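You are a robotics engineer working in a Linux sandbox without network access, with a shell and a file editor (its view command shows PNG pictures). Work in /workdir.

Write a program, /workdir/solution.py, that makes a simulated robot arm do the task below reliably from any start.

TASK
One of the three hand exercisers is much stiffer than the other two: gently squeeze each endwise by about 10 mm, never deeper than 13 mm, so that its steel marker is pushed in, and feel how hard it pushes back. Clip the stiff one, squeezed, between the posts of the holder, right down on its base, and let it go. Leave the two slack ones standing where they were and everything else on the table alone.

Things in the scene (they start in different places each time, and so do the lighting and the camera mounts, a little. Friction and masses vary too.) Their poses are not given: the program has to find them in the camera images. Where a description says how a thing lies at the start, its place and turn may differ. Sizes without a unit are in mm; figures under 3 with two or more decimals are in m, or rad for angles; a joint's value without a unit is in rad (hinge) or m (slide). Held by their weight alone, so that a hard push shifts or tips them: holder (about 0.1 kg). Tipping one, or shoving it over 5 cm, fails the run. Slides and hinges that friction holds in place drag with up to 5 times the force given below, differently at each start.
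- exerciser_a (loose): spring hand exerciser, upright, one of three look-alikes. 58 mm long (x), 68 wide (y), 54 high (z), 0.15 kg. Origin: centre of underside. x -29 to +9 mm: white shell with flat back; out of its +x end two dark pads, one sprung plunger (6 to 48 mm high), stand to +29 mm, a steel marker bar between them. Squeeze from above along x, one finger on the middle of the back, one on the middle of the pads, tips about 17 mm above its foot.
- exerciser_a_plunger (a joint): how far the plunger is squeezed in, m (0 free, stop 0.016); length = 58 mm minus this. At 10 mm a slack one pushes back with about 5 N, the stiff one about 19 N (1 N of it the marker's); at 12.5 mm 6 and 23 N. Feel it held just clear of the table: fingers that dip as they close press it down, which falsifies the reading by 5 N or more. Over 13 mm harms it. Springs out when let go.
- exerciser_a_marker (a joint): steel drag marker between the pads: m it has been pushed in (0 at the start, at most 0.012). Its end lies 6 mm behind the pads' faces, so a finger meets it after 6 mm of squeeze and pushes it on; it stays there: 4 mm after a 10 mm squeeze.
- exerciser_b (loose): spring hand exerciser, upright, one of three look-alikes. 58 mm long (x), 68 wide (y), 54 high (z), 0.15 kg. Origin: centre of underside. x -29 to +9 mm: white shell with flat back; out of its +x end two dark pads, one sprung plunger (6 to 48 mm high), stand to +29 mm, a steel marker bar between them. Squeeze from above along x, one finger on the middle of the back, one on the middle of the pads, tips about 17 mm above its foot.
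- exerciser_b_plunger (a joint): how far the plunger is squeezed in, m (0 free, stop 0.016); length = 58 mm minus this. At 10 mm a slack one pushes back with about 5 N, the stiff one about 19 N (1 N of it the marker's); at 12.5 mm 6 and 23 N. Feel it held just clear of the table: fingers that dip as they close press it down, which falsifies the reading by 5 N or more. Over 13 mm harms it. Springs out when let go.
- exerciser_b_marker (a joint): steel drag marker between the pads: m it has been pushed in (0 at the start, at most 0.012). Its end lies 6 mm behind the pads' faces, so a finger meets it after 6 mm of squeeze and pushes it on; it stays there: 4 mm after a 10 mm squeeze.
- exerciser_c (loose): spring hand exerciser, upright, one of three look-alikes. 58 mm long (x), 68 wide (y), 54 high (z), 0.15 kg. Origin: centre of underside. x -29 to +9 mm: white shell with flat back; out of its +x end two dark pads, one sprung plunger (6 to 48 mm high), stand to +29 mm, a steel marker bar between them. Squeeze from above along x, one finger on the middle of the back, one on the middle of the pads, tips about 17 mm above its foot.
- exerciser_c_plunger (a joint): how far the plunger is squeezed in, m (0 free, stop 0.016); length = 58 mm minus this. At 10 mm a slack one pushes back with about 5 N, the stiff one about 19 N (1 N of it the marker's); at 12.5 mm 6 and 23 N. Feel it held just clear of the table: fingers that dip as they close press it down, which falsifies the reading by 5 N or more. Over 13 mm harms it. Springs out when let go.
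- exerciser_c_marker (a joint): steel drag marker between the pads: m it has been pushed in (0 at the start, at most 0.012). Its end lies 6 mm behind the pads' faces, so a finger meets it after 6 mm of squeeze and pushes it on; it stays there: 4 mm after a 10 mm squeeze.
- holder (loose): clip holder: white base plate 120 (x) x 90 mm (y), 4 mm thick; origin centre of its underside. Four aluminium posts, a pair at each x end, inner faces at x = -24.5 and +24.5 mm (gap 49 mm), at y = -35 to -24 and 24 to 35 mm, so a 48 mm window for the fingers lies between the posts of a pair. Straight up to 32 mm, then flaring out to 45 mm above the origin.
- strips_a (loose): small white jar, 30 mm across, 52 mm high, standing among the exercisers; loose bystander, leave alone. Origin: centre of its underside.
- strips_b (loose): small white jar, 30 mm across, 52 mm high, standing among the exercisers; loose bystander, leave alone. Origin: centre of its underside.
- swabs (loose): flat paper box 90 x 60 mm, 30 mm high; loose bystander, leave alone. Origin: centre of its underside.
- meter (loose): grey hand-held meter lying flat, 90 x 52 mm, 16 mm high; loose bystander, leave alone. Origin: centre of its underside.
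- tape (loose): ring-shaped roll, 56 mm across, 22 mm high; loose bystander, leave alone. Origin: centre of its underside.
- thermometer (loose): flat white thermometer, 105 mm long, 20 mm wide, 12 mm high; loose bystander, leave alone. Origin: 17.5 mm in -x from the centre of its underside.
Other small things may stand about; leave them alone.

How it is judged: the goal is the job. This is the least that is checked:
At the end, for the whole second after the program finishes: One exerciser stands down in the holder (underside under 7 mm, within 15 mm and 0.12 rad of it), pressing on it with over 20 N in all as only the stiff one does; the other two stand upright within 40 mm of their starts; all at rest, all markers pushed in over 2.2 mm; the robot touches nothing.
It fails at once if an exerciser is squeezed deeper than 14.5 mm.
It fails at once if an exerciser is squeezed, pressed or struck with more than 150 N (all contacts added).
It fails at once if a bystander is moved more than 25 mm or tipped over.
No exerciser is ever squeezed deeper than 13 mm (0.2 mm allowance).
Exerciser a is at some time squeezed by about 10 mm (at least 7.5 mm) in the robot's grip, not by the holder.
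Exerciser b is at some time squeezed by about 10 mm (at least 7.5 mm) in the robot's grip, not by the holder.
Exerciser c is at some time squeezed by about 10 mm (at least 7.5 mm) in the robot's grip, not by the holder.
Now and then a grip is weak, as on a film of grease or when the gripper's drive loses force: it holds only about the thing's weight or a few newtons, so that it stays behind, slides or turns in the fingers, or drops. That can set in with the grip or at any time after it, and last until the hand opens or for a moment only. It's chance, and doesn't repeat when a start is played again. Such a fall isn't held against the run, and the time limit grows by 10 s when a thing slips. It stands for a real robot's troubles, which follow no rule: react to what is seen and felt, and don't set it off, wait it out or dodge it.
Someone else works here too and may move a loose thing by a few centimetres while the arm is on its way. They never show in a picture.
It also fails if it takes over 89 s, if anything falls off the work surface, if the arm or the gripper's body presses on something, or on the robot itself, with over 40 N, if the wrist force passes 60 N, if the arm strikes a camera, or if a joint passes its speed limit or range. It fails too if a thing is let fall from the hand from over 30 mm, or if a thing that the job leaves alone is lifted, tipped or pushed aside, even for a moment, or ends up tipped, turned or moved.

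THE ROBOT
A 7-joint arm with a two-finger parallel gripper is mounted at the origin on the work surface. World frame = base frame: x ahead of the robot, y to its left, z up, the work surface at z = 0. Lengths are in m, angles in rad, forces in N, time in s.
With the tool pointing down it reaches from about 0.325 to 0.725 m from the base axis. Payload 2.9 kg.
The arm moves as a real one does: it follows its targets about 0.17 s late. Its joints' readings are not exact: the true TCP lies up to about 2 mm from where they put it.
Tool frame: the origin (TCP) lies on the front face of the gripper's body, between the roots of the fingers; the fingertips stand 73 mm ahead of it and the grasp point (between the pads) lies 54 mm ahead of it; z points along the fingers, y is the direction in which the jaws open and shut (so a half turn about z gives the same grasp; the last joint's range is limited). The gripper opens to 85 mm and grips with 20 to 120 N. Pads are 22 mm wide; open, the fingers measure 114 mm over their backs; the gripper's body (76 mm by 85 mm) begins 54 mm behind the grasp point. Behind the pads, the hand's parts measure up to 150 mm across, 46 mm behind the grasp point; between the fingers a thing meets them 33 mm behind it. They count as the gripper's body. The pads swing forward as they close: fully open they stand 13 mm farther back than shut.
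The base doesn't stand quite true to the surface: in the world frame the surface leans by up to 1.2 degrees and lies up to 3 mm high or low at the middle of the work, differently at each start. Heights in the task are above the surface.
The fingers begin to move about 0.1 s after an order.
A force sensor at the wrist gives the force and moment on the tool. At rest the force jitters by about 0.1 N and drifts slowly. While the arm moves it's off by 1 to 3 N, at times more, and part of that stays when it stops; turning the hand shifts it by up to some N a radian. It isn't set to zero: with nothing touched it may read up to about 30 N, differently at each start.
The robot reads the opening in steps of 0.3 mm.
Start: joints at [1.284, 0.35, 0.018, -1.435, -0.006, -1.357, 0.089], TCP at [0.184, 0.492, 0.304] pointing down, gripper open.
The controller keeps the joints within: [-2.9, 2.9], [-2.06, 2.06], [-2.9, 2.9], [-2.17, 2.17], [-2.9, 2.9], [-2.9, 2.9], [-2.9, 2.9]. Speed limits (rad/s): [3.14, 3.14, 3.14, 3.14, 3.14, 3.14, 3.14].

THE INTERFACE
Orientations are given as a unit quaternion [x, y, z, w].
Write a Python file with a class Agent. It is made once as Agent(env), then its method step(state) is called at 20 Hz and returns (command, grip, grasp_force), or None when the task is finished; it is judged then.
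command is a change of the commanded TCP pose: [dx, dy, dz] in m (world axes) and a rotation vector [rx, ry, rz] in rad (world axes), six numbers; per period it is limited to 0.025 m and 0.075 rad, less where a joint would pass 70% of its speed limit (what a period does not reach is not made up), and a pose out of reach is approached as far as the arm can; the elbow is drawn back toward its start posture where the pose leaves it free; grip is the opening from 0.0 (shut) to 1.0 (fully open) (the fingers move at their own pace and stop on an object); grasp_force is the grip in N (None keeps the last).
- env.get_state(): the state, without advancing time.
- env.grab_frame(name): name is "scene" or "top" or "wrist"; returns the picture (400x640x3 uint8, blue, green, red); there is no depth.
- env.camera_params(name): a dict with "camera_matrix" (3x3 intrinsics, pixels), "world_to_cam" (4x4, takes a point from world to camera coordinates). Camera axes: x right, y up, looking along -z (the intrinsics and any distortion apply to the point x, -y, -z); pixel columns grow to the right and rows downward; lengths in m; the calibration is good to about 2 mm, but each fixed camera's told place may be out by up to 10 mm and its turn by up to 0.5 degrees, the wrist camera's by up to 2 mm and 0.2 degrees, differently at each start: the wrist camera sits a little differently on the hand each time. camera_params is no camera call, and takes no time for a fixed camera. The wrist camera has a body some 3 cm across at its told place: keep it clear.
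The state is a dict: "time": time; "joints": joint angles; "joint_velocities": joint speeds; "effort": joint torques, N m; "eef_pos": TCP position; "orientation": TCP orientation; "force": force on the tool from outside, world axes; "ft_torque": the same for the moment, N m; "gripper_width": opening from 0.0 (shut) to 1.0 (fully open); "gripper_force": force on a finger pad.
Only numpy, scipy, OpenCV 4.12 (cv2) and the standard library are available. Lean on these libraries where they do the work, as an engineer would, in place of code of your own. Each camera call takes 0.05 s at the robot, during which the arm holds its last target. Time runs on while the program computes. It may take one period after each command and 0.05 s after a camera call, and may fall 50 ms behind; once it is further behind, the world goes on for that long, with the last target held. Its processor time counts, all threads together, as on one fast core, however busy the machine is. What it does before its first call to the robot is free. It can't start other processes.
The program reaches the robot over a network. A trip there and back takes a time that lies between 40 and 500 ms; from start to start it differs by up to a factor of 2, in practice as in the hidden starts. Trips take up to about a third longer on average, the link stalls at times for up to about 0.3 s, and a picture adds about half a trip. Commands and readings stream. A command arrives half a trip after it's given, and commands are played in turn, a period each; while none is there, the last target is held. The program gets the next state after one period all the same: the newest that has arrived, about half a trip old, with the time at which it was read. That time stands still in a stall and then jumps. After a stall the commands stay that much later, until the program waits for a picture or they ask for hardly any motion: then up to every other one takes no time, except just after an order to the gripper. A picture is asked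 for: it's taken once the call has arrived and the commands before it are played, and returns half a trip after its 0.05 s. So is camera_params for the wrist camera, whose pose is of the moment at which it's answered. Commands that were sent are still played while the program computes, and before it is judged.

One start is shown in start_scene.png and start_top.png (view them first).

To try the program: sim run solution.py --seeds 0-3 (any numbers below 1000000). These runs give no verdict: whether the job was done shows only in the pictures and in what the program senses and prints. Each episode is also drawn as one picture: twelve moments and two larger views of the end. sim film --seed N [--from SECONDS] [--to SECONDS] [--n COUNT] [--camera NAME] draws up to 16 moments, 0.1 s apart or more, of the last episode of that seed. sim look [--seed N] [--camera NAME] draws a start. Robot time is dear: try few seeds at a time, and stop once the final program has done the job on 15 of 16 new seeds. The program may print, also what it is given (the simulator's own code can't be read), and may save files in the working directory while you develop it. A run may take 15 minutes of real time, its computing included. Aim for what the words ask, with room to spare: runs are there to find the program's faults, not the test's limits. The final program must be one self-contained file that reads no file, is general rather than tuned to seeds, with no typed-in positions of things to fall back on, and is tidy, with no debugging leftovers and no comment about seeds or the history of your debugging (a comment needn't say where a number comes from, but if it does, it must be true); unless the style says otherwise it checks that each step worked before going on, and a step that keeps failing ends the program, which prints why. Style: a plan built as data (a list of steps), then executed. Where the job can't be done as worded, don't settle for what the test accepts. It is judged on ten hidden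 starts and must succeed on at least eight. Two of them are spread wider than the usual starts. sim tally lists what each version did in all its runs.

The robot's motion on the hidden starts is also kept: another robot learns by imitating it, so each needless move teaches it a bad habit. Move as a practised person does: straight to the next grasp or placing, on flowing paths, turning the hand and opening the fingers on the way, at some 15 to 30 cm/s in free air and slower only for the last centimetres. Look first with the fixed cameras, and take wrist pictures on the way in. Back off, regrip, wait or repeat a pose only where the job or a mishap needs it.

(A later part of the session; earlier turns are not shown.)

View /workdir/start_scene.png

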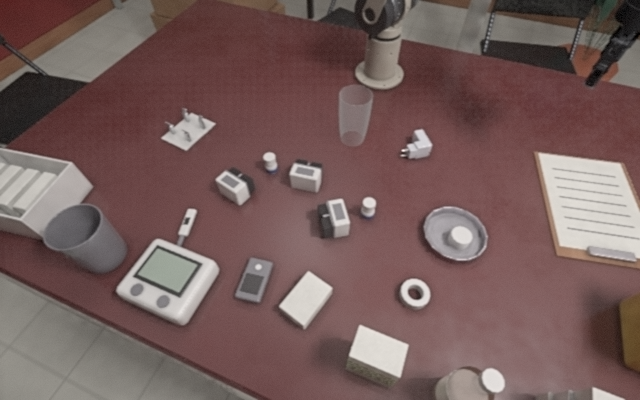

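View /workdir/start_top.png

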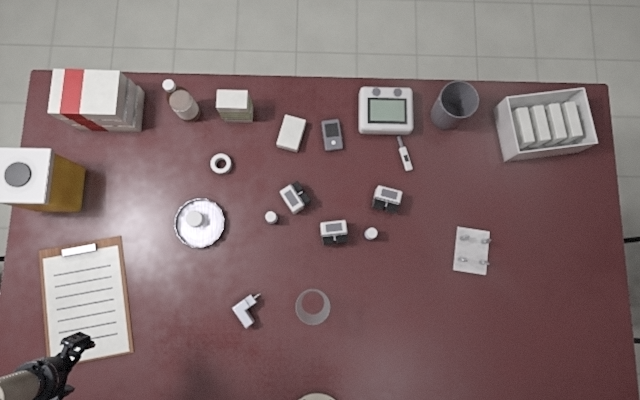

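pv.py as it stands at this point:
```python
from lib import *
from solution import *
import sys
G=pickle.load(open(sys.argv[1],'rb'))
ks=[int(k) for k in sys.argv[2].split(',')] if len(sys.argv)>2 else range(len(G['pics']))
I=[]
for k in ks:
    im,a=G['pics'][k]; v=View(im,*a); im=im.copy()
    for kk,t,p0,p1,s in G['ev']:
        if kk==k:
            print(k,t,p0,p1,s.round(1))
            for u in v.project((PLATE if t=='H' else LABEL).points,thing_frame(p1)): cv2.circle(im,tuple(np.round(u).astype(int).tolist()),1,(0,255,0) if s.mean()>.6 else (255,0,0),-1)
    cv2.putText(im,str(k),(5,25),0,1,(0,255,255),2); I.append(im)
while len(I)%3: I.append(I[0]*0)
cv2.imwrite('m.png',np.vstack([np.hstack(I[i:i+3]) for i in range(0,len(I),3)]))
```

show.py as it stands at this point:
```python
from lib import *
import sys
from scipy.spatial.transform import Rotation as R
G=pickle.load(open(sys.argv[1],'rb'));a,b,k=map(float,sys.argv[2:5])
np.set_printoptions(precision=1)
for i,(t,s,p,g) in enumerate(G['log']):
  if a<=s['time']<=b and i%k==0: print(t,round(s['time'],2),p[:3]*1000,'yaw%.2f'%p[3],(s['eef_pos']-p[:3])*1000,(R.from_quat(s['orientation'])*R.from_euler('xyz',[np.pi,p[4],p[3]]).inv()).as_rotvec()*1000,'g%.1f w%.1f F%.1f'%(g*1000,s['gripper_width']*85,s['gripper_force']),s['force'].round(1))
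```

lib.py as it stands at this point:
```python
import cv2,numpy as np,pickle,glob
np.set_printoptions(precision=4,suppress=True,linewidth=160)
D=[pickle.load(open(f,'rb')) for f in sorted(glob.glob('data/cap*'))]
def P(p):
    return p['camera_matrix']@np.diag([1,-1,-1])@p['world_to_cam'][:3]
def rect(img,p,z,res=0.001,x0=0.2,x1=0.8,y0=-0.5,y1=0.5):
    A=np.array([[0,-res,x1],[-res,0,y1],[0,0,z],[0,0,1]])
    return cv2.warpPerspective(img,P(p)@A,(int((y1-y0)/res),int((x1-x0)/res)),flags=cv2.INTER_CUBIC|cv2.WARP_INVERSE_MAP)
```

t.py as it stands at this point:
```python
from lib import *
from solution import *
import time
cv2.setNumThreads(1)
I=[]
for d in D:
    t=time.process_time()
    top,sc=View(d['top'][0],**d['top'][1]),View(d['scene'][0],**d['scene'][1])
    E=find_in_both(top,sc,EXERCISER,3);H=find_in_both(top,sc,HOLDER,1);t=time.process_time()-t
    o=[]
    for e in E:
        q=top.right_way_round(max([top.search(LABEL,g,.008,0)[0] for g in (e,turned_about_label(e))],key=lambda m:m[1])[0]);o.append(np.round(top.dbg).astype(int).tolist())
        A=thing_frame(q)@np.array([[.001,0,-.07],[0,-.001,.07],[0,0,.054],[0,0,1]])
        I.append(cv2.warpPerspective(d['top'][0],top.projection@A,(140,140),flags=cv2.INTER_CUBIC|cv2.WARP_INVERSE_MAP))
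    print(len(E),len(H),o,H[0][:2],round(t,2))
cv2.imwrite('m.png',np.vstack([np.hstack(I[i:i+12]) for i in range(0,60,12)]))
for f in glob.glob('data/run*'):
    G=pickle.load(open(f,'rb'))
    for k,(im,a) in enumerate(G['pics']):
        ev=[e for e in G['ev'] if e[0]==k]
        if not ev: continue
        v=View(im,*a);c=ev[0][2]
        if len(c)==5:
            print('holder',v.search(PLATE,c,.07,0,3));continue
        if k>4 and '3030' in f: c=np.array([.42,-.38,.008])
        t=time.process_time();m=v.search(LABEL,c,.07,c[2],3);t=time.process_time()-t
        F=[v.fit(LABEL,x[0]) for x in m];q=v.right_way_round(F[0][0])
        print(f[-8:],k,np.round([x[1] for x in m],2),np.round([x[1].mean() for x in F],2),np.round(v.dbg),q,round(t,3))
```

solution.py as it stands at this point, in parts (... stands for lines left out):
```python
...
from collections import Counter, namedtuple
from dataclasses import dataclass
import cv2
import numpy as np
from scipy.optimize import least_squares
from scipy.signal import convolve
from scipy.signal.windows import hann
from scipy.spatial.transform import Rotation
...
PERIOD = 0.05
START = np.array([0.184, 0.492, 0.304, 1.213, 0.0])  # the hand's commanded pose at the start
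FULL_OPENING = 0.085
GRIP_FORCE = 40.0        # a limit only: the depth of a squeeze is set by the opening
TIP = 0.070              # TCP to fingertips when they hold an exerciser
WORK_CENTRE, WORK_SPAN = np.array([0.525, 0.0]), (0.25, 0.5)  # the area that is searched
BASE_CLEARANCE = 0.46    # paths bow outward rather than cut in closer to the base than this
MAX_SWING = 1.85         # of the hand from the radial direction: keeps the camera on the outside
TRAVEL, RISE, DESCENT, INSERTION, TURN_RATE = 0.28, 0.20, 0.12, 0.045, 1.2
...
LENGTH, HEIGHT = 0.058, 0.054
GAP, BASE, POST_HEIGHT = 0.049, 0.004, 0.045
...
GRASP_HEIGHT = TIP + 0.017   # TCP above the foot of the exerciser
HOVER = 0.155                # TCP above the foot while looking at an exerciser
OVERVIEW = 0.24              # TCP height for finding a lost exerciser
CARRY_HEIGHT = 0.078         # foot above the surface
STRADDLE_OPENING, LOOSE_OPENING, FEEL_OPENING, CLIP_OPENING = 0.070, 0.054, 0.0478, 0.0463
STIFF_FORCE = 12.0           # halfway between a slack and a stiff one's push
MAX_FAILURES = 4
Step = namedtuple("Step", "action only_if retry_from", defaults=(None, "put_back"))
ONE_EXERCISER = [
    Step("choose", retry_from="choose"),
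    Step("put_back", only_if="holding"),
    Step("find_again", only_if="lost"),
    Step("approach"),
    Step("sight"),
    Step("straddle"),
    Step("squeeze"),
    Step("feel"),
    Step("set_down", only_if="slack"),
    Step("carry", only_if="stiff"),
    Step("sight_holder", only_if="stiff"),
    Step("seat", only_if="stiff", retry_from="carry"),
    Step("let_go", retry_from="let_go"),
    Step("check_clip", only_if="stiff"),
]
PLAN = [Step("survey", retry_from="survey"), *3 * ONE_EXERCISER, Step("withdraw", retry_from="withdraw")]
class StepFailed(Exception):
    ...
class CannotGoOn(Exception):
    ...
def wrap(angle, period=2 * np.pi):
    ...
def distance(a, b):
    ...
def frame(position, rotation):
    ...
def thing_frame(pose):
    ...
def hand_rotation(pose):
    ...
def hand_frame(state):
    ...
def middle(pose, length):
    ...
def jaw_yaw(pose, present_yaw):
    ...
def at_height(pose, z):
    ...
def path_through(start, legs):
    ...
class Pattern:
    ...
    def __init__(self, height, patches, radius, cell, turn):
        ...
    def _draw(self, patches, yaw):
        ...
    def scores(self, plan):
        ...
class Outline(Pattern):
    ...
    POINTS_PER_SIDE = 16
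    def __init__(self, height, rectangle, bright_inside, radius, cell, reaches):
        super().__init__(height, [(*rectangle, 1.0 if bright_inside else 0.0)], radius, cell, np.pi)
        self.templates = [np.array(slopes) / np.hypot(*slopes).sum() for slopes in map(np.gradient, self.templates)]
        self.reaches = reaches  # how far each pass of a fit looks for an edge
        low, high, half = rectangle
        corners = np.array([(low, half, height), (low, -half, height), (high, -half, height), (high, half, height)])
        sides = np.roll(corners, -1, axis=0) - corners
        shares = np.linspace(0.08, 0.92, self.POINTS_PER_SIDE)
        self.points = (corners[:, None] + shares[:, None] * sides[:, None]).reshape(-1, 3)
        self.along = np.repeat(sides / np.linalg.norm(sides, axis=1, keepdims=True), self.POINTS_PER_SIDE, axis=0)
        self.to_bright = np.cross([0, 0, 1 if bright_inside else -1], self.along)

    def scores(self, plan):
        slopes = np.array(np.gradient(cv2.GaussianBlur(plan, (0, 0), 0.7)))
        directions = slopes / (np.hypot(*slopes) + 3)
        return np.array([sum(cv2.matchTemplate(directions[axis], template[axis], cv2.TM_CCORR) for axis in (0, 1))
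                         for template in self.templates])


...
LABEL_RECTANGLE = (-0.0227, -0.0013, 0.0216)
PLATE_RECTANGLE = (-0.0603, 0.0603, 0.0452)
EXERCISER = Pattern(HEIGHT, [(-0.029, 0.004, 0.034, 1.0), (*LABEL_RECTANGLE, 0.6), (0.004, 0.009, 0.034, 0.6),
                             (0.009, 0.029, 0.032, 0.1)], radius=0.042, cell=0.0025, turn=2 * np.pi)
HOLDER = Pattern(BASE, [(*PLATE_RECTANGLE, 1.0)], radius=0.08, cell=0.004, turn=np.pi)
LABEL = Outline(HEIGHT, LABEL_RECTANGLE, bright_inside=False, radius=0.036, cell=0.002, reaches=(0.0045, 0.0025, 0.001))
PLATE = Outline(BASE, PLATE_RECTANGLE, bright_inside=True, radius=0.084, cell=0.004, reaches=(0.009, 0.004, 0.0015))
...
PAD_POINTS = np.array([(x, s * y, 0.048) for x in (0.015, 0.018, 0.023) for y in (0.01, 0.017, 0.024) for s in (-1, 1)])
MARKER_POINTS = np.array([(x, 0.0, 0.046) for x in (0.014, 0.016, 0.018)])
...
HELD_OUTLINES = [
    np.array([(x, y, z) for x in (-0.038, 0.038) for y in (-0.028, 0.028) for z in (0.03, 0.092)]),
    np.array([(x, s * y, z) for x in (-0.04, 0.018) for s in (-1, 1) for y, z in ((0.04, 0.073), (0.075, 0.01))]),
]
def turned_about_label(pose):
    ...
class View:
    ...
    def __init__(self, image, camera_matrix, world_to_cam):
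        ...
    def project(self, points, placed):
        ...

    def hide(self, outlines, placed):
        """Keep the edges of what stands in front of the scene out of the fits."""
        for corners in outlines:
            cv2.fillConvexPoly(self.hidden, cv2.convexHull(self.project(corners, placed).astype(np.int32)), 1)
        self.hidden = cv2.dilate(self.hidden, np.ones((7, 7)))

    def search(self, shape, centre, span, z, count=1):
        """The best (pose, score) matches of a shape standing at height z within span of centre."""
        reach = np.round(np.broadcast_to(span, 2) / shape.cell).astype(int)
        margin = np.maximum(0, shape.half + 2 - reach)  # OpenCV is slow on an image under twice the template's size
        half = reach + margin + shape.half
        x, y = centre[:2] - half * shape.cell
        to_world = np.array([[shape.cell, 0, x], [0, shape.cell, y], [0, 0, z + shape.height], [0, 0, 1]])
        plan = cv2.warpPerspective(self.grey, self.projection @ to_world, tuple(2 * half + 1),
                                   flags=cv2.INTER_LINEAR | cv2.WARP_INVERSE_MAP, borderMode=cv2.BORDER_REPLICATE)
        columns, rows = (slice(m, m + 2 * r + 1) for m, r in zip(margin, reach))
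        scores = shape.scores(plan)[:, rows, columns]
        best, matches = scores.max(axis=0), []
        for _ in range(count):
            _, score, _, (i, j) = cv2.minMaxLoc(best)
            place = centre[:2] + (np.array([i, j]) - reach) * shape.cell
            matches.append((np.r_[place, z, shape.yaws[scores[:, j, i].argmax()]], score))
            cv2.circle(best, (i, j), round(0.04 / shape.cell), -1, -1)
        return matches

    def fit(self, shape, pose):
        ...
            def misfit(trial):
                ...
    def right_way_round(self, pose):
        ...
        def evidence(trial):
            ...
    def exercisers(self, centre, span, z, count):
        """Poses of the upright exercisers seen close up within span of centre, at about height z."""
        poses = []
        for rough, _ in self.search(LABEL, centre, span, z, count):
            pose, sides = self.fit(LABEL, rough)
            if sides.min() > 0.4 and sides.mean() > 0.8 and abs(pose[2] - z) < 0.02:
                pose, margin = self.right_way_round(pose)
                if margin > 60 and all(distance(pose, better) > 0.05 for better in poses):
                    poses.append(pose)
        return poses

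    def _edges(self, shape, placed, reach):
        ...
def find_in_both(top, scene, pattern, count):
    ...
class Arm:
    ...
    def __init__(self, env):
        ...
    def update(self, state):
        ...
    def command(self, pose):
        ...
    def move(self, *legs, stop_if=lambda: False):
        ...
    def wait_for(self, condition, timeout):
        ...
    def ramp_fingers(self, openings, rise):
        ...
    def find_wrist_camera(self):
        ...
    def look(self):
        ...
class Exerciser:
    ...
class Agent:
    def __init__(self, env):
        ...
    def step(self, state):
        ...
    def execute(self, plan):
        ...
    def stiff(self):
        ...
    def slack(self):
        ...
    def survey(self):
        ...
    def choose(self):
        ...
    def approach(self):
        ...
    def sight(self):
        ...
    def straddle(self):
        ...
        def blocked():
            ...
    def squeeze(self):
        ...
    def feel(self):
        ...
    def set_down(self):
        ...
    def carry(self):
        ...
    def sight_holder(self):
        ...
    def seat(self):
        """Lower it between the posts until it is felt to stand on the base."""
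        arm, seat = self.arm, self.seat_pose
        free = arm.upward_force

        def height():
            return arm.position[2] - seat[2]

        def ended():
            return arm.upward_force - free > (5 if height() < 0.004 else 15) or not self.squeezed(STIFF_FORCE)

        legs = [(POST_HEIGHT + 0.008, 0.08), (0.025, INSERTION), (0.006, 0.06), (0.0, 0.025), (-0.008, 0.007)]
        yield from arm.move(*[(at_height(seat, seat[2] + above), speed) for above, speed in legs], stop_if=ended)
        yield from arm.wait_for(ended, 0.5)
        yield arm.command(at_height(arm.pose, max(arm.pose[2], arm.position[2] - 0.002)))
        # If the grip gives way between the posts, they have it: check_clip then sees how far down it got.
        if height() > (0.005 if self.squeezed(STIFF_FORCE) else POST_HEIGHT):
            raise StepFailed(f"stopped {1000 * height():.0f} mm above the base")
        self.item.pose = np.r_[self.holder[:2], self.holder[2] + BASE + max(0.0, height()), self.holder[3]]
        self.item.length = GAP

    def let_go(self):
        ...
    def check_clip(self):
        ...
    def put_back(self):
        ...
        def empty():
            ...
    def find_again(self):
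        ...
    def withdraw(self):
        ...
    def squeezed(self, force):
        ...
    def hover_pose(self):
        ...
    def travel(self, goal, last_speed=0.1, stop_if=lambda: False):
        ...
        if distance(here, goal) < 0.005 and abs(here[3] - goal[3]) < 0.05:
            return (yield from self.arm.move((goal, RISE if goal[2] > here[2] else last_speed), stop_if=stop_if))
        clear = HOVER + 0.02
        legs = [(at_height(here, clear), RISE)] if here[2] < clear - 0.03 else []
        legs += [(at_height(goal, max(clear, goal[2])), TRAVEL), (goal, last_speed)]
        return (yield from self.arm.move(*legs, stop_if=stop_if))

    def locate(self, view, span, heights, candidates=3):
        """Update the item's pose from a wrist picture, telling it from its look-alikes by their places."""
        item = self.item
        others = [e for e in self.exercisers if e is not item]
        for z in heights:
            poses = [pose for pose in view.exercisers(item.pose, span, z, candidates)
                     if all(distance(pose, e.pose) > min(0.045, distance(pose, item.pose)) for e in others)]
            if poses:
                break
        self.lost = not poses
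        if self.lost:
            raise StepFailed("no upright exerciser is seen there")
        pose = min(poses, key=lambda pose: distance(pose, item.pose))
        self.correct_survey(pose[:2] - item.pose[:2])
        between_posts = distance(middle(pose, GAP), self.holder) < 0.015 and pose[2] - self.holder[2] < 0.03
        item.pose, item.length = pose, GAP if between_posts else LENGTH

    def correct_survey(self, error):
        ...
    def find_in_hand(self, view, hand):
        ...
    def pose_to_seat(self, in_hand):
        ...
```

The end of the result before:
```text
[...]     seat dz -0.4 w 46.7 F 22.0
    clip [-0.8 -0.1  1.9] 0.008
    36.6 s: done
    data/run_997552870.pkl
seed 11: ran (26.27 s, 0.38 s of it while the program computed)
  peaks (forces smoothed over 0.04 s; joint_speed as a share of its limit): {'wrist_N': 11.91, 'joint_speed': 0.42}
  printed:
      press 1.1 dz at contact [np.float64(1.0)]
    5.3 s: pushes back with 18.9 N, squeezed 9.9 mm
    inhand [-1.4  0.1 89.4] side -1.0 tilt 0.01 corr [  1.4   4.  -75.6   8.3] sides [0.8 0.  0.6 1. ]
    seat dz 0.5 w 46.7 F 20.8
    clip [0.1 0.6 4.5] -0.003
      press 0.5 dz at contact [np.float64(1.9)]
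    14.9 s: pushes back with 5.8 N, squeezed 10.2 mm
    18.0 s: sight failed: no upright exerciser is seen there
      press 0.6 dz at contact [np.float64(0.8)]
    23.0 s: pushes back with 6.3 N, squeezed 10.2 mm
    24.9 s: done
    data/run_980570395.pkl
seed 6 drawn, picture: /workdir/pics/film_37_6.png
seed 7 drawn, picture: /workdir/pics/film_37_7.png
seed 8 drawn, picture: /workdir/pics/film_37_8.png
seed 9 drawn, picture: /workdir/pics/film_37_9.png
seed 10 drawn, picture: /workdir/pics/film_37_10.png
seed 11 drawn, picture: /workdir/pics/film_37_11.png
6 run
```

```bash
cd /workdir; python3 pv.py data/run_980570395.pkl 6,7,8; cp m.png m2.png; python3 pv.py data/run_997552870.pkl 4,5,6,7,8,9 | awk '!($1>=7)' ; python3 -c "
import cv2,numpy as np
cv2.imwrite('m.png',np.vstack([cv2.imread('m.png'),cv2.imread('m2.png')]))"; python3 show.py data/run_919309770.pkl 9.5 12.5 2
```

View /workdir/m.png

```text
6 E [ 0.6004 -0.0648  0.     -1.4835] [ 0.5742 -0.0656 -0.0387 -1.4602] [0.2 1.  0.9 1. ]
6 E [ 0.6604 -0.0568  0.     -1.3963] [ 0.6645 -0.0592  0.0119 -1.3893] [0.4 0.8 0.2 0.2]
6 E [ 0.5724 -0.1148  0.     -1.2217] [ 0.583  -0.1103  0.012  -1.2058] [0.6 0.6 0.6 0.1]
7 E [ 0.5344  0.0572  0.     -1.3963] [ 0.5303  0.0599 -0.0068 -1.3607] [1. 1. 1. 1.]
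7 E [ 0.6084 -0.0928  0.     -1.4835] [ 0.6076 -0.0923 -0.0042 -1.4512] [1.  1.  0.9 1. ]
7 E [ 0.5344 -0.1688  0.     -1.309 ] [ 0.5304 -0.1727 -0.0057 -1.4382] [0.9 0.5 0.5 0.8]
7 E [ 0.4884 -0.1908  0.     -1.1345] [ 0.4895 -0.1895  0.0008 -1.0922] [1.  1.  0.4 0.5]
7 E [ 0.6304 -0.0568  0.     -1.5708] [ 0.6387 -0.0576  0.0239 -1.4893] [0.7 0.7 0.6 0.4]
7 E [ 0.6564  0.0612  0.     -1.0472] [ 0.6579  0.0528  0.0165 -1.0741] [0.2 0.7 0.7 0.2]
7 E [0.5944 0.0672 0.     0.6109] [0.5931 0.067  0.0018 0.6118] [0.4 0.6 0.7 0.2]
7 E [ 0.5944 -0.0388  0.      1.4835] [ 0.5741 -0.0394 -0.047   1.6571] [0.8 0.8 0.6 0.9]
8 E [ 0.6067 -0.0925 -0.0042 -1.4835] [ 0.6087 -0.0928  0.     -1.4529] [1.  0.8 1.  1. ]
8 E [ 0.6307 -0.0585 -0.0042 -1.3963] [ 0.6226 -0.0594 -0.0198 -1.4562] [0.7 0.8 0.7 0.4]
8 E [ 0.5947 -0.0405 -0.0042  1.4835] [ 0.5732 -0.0408 -0.0351  1.6871] [0.9 1.  0.1 1. ]
4 E [ 0.3908 -0.1839  0.      0.4363] [ 0.378  -0.1691 -0.0304  0.4423] [0.7 0.7 0.9 1. ]
4 E [ 0.4288 -0.2379  0.     -1.2217] [ 0.4277 -0.2393  0.002  -1.1434] [0.8 0.1 0.2 0.4]
4 E [ 0.4468 -0.1299  0.      0.    ] [ 0.4473 -0.1272 -0.004  -0.0903] [0.3 0.1 0.8 0.5]
5 E [ 0.4208 -0.1779  0.      0.4363] [ 0.4209 -0.1778 -0.0008  0.4366] [1. 1. 1. 1.]
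5 E [ 0.2808 -0.1239  0.      0.8727] [ 0.2817 -0.125   0.0026  0.833 ] [0.7 0.4 0.9 0.5]
5 E [ 0.4188 -0.2419  0.     -1.2217] [ 0.4211 -0.2383 -0.0039 -1.0744] [0.9 0.4 0.4 0. ]
5 E [ 0.5148 -0.1399  0.      1.309 ] [ 0.5213 -0.1274 -0.0238  1.4584] [0.2 0.2 0.5 0.3]
5 E [ 0.3808 -0.1699  0.      0.6109] [ 0.3752 -0.1602 -0.0394  0.4399] [0.8 0.9 0.9 0. ]
5 E [ 0.4308 -0.0719  0.      0.0873] [ 0.4279 -0.0415 -0.0405  0.0737] [0.6 0.2 1.  0.1]
5 E [ 0.4908 -0.2979  0.      0.3491] [ 0.4908 -0.2979  0.      0.3491] [0. 0. 0. 0.]
5 E [ 0.4548 -0.2239  0.      0.5236] [ 0.4503 -0.2262  0.0155  0.5934] [0.1 1.  0.2 0.5]
6 E [ 0.3891 -0.182  -0.0008  0.4363] [ 0.3762 -0.1684 -0.0322  0.4493] [0.7 0.8 0.9 1. ]
6 E [ 0.4311 -0.236  -0.0008 -1.1345] [ 0.4212  0.7102 -2.8279  0.5047] [0.6 0.9 1.  0.9]
6 E [ 0.4511 -0.126  -0.0008  0.    ] [ 0.4518 -0.1213 -0.0103 -0.0722] [0.3 0.3 0.8 0.7]
seat 9.52 [ 414.1 -254.8  157.3] yaw-1.47 [3.  2.6 6.6] [  0.3   1.5 -16. ] g46.3 w46.7 F20.6 [-7.9 -2.2 -6.5]
seat 9.62 [ 412.3 -256.6  151.7] yaw-1.46 [ 4.6  4.2 12.1] [  0.2   0.6 -24.6] g46.3 w46.7 F20.6 [-7.9 -2.1 -6.2]
seat 9.72 [ 411.4 -257.5  146.7] yaw-1.45 [ 4.7  4.3 15.4] [ -0.   -0.1 -26.3] g46.3 w46.7 F20.6 [-8.  -2.2 -6.2]
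seat 9.82 [ 411.3 -257.7  142.2] yaw-1.45 [ 3.3  3.  16.2] [ -0.   -0.6 -19.1] g46.3 w46.7 F20.6 [-7.8 -2.4 -6.2]
seat 9.92 [ 411.3 -257.7  137.9] yaw-1.45 [ 1.7  1.3 16.5] [ -0.6  -2.5 -10.6] g46.3 w46.7 F20.6 [-7.7 -2.4 -6.2]
seat 10.01 [ 411.3 -257.7  133.6] yaw-1.45 [ 0.9  0.2 17.6] [-1.3 -5.1 -5.3] g46.3 w46.7 F20.6 [-8.1 -1.8 -6.6]
seat 10.12 [ 411.3 -257.7  129.3] yaw-1.45 [ 0.5 -0.3 16.7] [-1.2 -4.8 -1.9] g46.3 w46.7 F20.6 [-8.1 -2.4 -6.4]
seat 10.22 [ 411.3 -257.7  124.9] yaw-1.45 [ 0.2 -0.3 15.9] [-0.8 -3.3  0.4] g46.3 w46.7 F20.6 [-8.1 -1.8 -6.4]
seat 10.32 [ 411.3 -257.7  120.2] yaw-1.45 [ 0.1 -0.3 15.6] [-0.4 -1.8  0.6] g46.3 w46.7 F20.6 [-7.6 -2.2 -6.2]
seat 10.42 [ 411.3 -257.7  115. ] yaw-1.45 [ 0.  -0.3 16.1] [-0.3 -1.   0.6] g46.3 w46.7 F20.6 [-7.5 -2.4 -6.8]
seat 10.52 [ 411.3 -257.7  109.6] yaw-1.45 [ 0.1 -0.3 16.9] [-0.2 -0.7  2.6] g46.3 w46.7 F20.5 [-7.7 -2.3 -6.6]
seat 10.62 [ 411.3 -257.7  104.8] yaw-1.45 [-0.  -0.3 16.8] [-0.1 -0.3  1.7] g46.3 w46.7 F20.5 [-7.7 -2.2 -6.8]
seat 10.71 [ 411.3 -257.7  101.2] yaw-1.45 [-0.1 -0.3 15.7] [-0.  -0.2  1.1] g46.3 w46.7 F20.5 [-7.8 -2.5 -6.7]
seat 10.82 [ 411.3 -257.7   98.7] yaw-1.45 [-0.1 -0.2 12.5] [0.  0.1 0.8] g46.3 w46.7 F20.5 [-7.6 -2.1 -6.5]
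seat 10.91 [ 411.3 -257.7   97. ] yaw-1.45 [-0.2 -0.3  9.8] [0.1 0.1 0.5] g46.3 w46.7 F20.5 [-7.4 -2.7 -6.4]
seat 11.02 [ 411.3 -257.7   95.9] yaw-1.45 [-0.2 -0.3  6.6] [0.1 0.3 0.3] g46.3 w46.7 F20.5 [-7.8 -2.1 -6.8]
seat 11.12 [ 411.3 -257.7   95.2] yaw-1.45 [-0.2 -0.3  4.5] [0.  0.1 0.1] g46.3 w46.7 F20.5 [-8.  -2.2 -6.1]
let_go 11.22 [ 411.3 -257.7   97.5] yaw-1.45 [ 0.1 -0.   1.8] [ 0.2  1.5 -0.8] g47.0 w46.7 F21.2 [-9.8 -0.1  7.8]
let_go 11.32 [ 411.3 -257.7   97.5] yaw-1.45 [0.2 0.1 1.6] [-2.   3.8  2.9] g48.5 w46.7 F22.5 [-11.5   1.9  19.4]
let_go 11.42 [ 411.3 -257.7   97.5] yaw-1.45 [0.7 0.1 1.5] [-5.6  6.3  9.5] g50.0 w46.7 F23.4 [-12.7   0.7  23.2]
let_go 11.52 [ 411.3 -257.7   97.5] yaw-1.45 [1.1 0.1 1.1] [-5.8  6.4  9.7] g70.0 w47.8 F11.8 [-10.9  -1.6  16.3]
let_go 11.62 [ 411.3 -257.7   97.5] yaw-1.45 [ 1.   0.3 -0.7] [-2.4  3.5  4.7] g70.0 w49.2 F0.3 [-9.3 -4.9 -4.2]
check_clip 11.72 [ 411.3 -257.7   97.7] yaw-1.45 [-0.5 -0.3 -2.6] [ 1.   3.8 -0. ] g70.0 w52.4 F0.0 [-7.8 -2.8 -5.7]
check_clip 11.82 [ 411.3 -257.7  101.6] yaw-1.45 [-1.1 -0.1 -6.9] [ 2.4  6.  -0.6] g70.0 w66.6 F0.0 [-7.9 -2.  -5.5]
check_clip 11.92 [ 411.3 -257.7  113.2] yaw-1.45 [ -0.9  -0.1 -18. ] [ 1.8  4.5 -0.3] g70.0 w70.1 F0.0 [-7.9 -2.6 -5.2]
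check_clip 12.02 [ 411.3 -257.7  130.9] yaw-1.45 [ -0.4  -0.3 -34.4] [ 0.8  2.2 -0.3] g70.0 w70.1 F0.0 [-7.8 -2.4 -5.4]
check_clip 12.12 [ 411.3 -257.7  148.7] yaw-1.45 [ -0.3  -0.4 -48.4] [-0.7 -0.3 -0.3] g70.0 w70.1 F0.0 [-7.6 -1.8 -6.2]
check_clip 12.22 [ 411.3 -257.7  160.3] yaw-1.45 [ -3.    1.1 -51.3] [ 3.5  6.6 -0.7] g70.0 w70.1 F0.0 [-7.9 -2.9 -6.7]
check_clip 12.32 [ 411.3 -257.7  164.1] yaw-1.45 [ -2.7   1.  -39.8] [ 3.5  6.2 -0.5] g70.0 w70.1 F0.0 [-7.7 -2.1 -5.3]
check_clip 12.42 [ 411.3 -257.7  164.4] yaw-1.45 [ -2.3   0.9 -23.7] [ 2.8  4.7 -0.2] g70.0 w70.1 F0.0 [-8.4 -1.8 -4.7]
```

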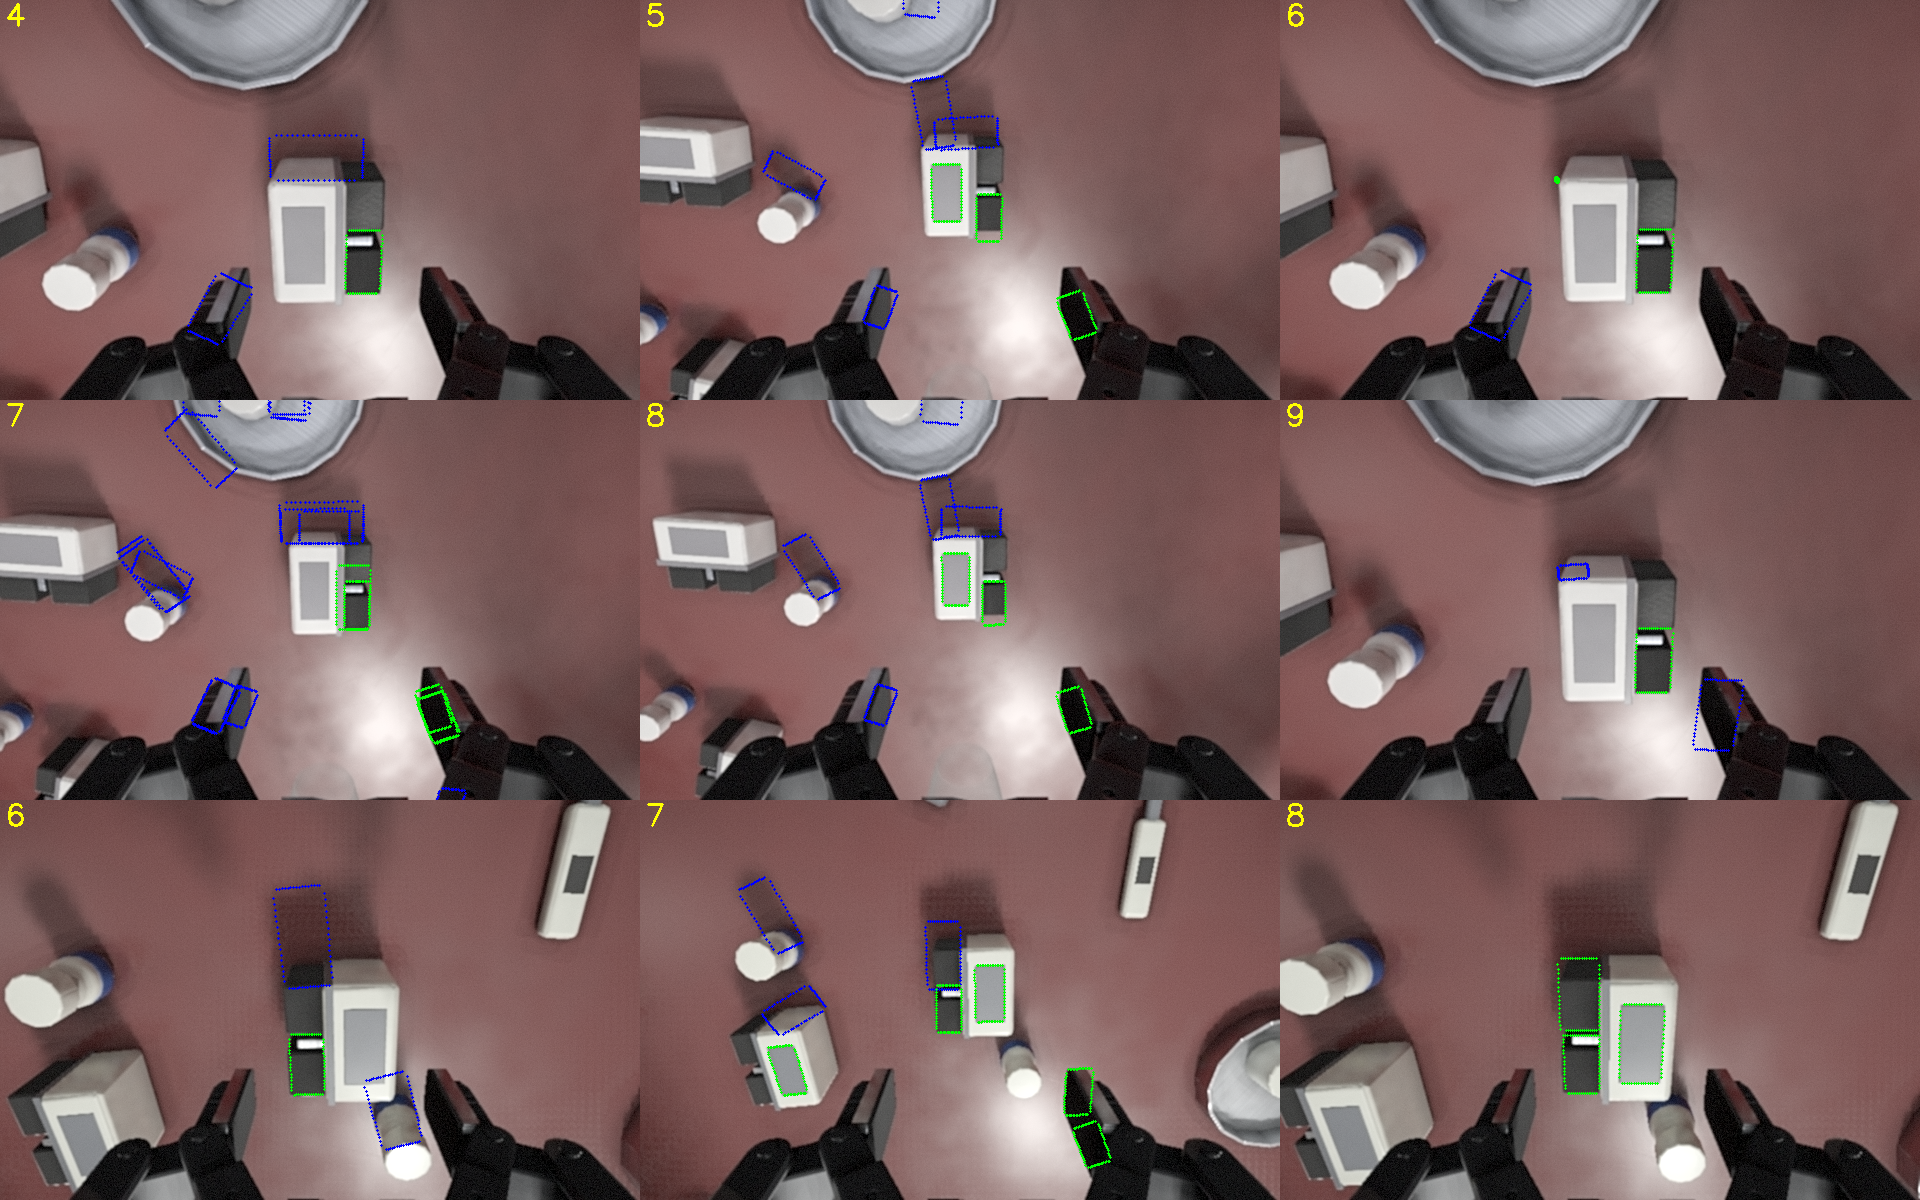

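```bash
cd /workdir; python3 - <<'E'
s=open('solution.py').read()
def rep(a,b):
    global s
    assert s.count(a)==1,a
    s=s.replace(a,b)
rep("        self.reaches = reaches  # how","        self.bright_inside = bright_inside\n        self.reaches = reaches  # how")
rep('''        directions = slopes / (np.hypot(*slopes) + 3)
''','''        directions = slopes / (np.hypot(*slopes) + 3)
        if not self.bright_inside:  # a label is only grey: the edges of black things count for little
            directions *= np.minimum(cv2.erode(plan, None) / 120, 1) ** 2
''')
rep("def search(self, shape, centre, span, z, count=1):","def search(self, shape, centre, span, z, count=1, apart=0.04):")
rep("round(0.04 / shape.cell)","round(apart / shape.cell)")
rep('''        for rough, _ in self.search(LABEL, centre, span, z, count):
            pose''','''        for rough, score in self.search(LABEL, centre, span, z, count, apart=0.015):
            if score < 0.25:
                break
            pose''')
rep("candidates=3","candidates=4")
rep("(0.006, 0.06), (0.0, 0.025), (-0.008, 0.007)","(0.008, 0.06), (0.002, 0.025), (-0.007, 0.008)")
open('solution.py','w').write(s)
E
cat > t.py <<'E'
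from lib import *
from solution import *
import time,os
cv2.setNumThreads(1)
S=[]
for f in sorted(glob.glob('data/run*'),key=os.path.getmtime):
    G=pickle.load(open(f,'rb'));hz=None
    for k,(im,a) in enumerate(G['pics']):
        ev=[e for e in G['ev'] if e[0]==k]
        if not ev: continue
        v=View(im,*a);c=ev[0][2]
        if len(c)==5: hz=ev[-1][3];continue
        if hz is not None: c=hz+[0,0,.004,0]
        m=v.search(LABEL,c,.07,c[2],4,.015)
        t=time.process_time();P_=v.exercisers(c,.07,c[2],4);t=time.process_time()-t
        S.append([m[0][1],m[1][1],len(P_),t,v.right_way_round(P_[0])[1] if P_ else 0])
        if len(P_)!=1: print(f,k,len(P_),np.round([x[1] for x in m],2))
        if hz is not None:
            q=v.fit(LABEL,np.r_[P_[0],0])[0];h2,s=v.fit(PLATE,hz); print('clip',round((P_[0][2]-hz[2])*1e3,1),'roll free',round((q[2]-hz[2])*1e3,1),q[4].round(3),'holder shift',((h2-hz)*1e3).round(1),s);hz=None
S=np.array(S);print(len(S),S.min(0),S.mean(0),S.max(0))
m=[]
for d in D:
    top,sc=View(d['top'][0],**d['top'][1]),View(d['scene'][0],**d['scene'][1])
    for e in find_in_both(top,sc,EXERCISER,3): m.append(top.right_way_round(max([top.search(LABEL,g,.008,0)[0] for g in (e,turned_about_label(e))],key=lambda m:m[1])[0])[1])
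print(len(m),np.sort(m)[:5])
E
python3 t.py
```

```text
clip 4.4 roll free 3.1 -0.018 holder shift [ 1.6 -0.2 -0.2  3. ] [1.     1.     1.     0.3125]
clip 3.1 roll free 1.0 -0.031 holder shift [ 0.7  0.4 -0.7  2.6] [1.     1.     1.     0.3125]
clip 1.0 roll free 0.3 -0.009 holder shift [ 0.2 -0.1 -1.2 -3.5] [1.     0.1875 1.     1.    ]
clip 2.1 roll free 0.0 -0.029 holder shift [-0.   0.2 -1.3 -0.9] [1.     1.     1.     0.0625]
clip 3.5 roll free 2.7 0.027 holder shift [ 0.8  0.7 -0.2  0.5] [1.     1.     1.     0.1875]
clip 5.6 roll free 4.3 -0.019 holder shift [ 0.6 -0.   1.   5.2] [1.     1.     1.     0.1875]
clip 7.4 roll free 7.2 0.001 holder shift [ 0.7 -1.2  1.5 -2.2] [1.     1.     1.     0.3125]
clip 3.3 roll free 2.8 0.009 holder shift [-2.   0.8  0.7  1. ] [1.    0.375 1.    1.   ]
clip 3.9 roll free 0.6 0.061 holder shift [ 1.1 -0.1  0.1  4.4] [1.   1.   1.   0.25]
clip 4.5 roll free 1.6 0.04 holder shift [ 0.7  0.5  0.1 -4.9] [1.     0.3125 1.     1.    ]
clip 1.9 roll free 1.4 -0.007 holder shift [-2.  -0.3 -0.3  1.3] [1.     0.3125 1.     1.    ]
78 [  0.4689   0.2045   1.       0.0385 113.0957] [  0.676    0.3738   1.       0.134  242.6764] [  0.7557   0.6066   1.       0.2108 339.4571]
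60 [104.6757 111.837  113.2109 113.4472 116.7133]
```

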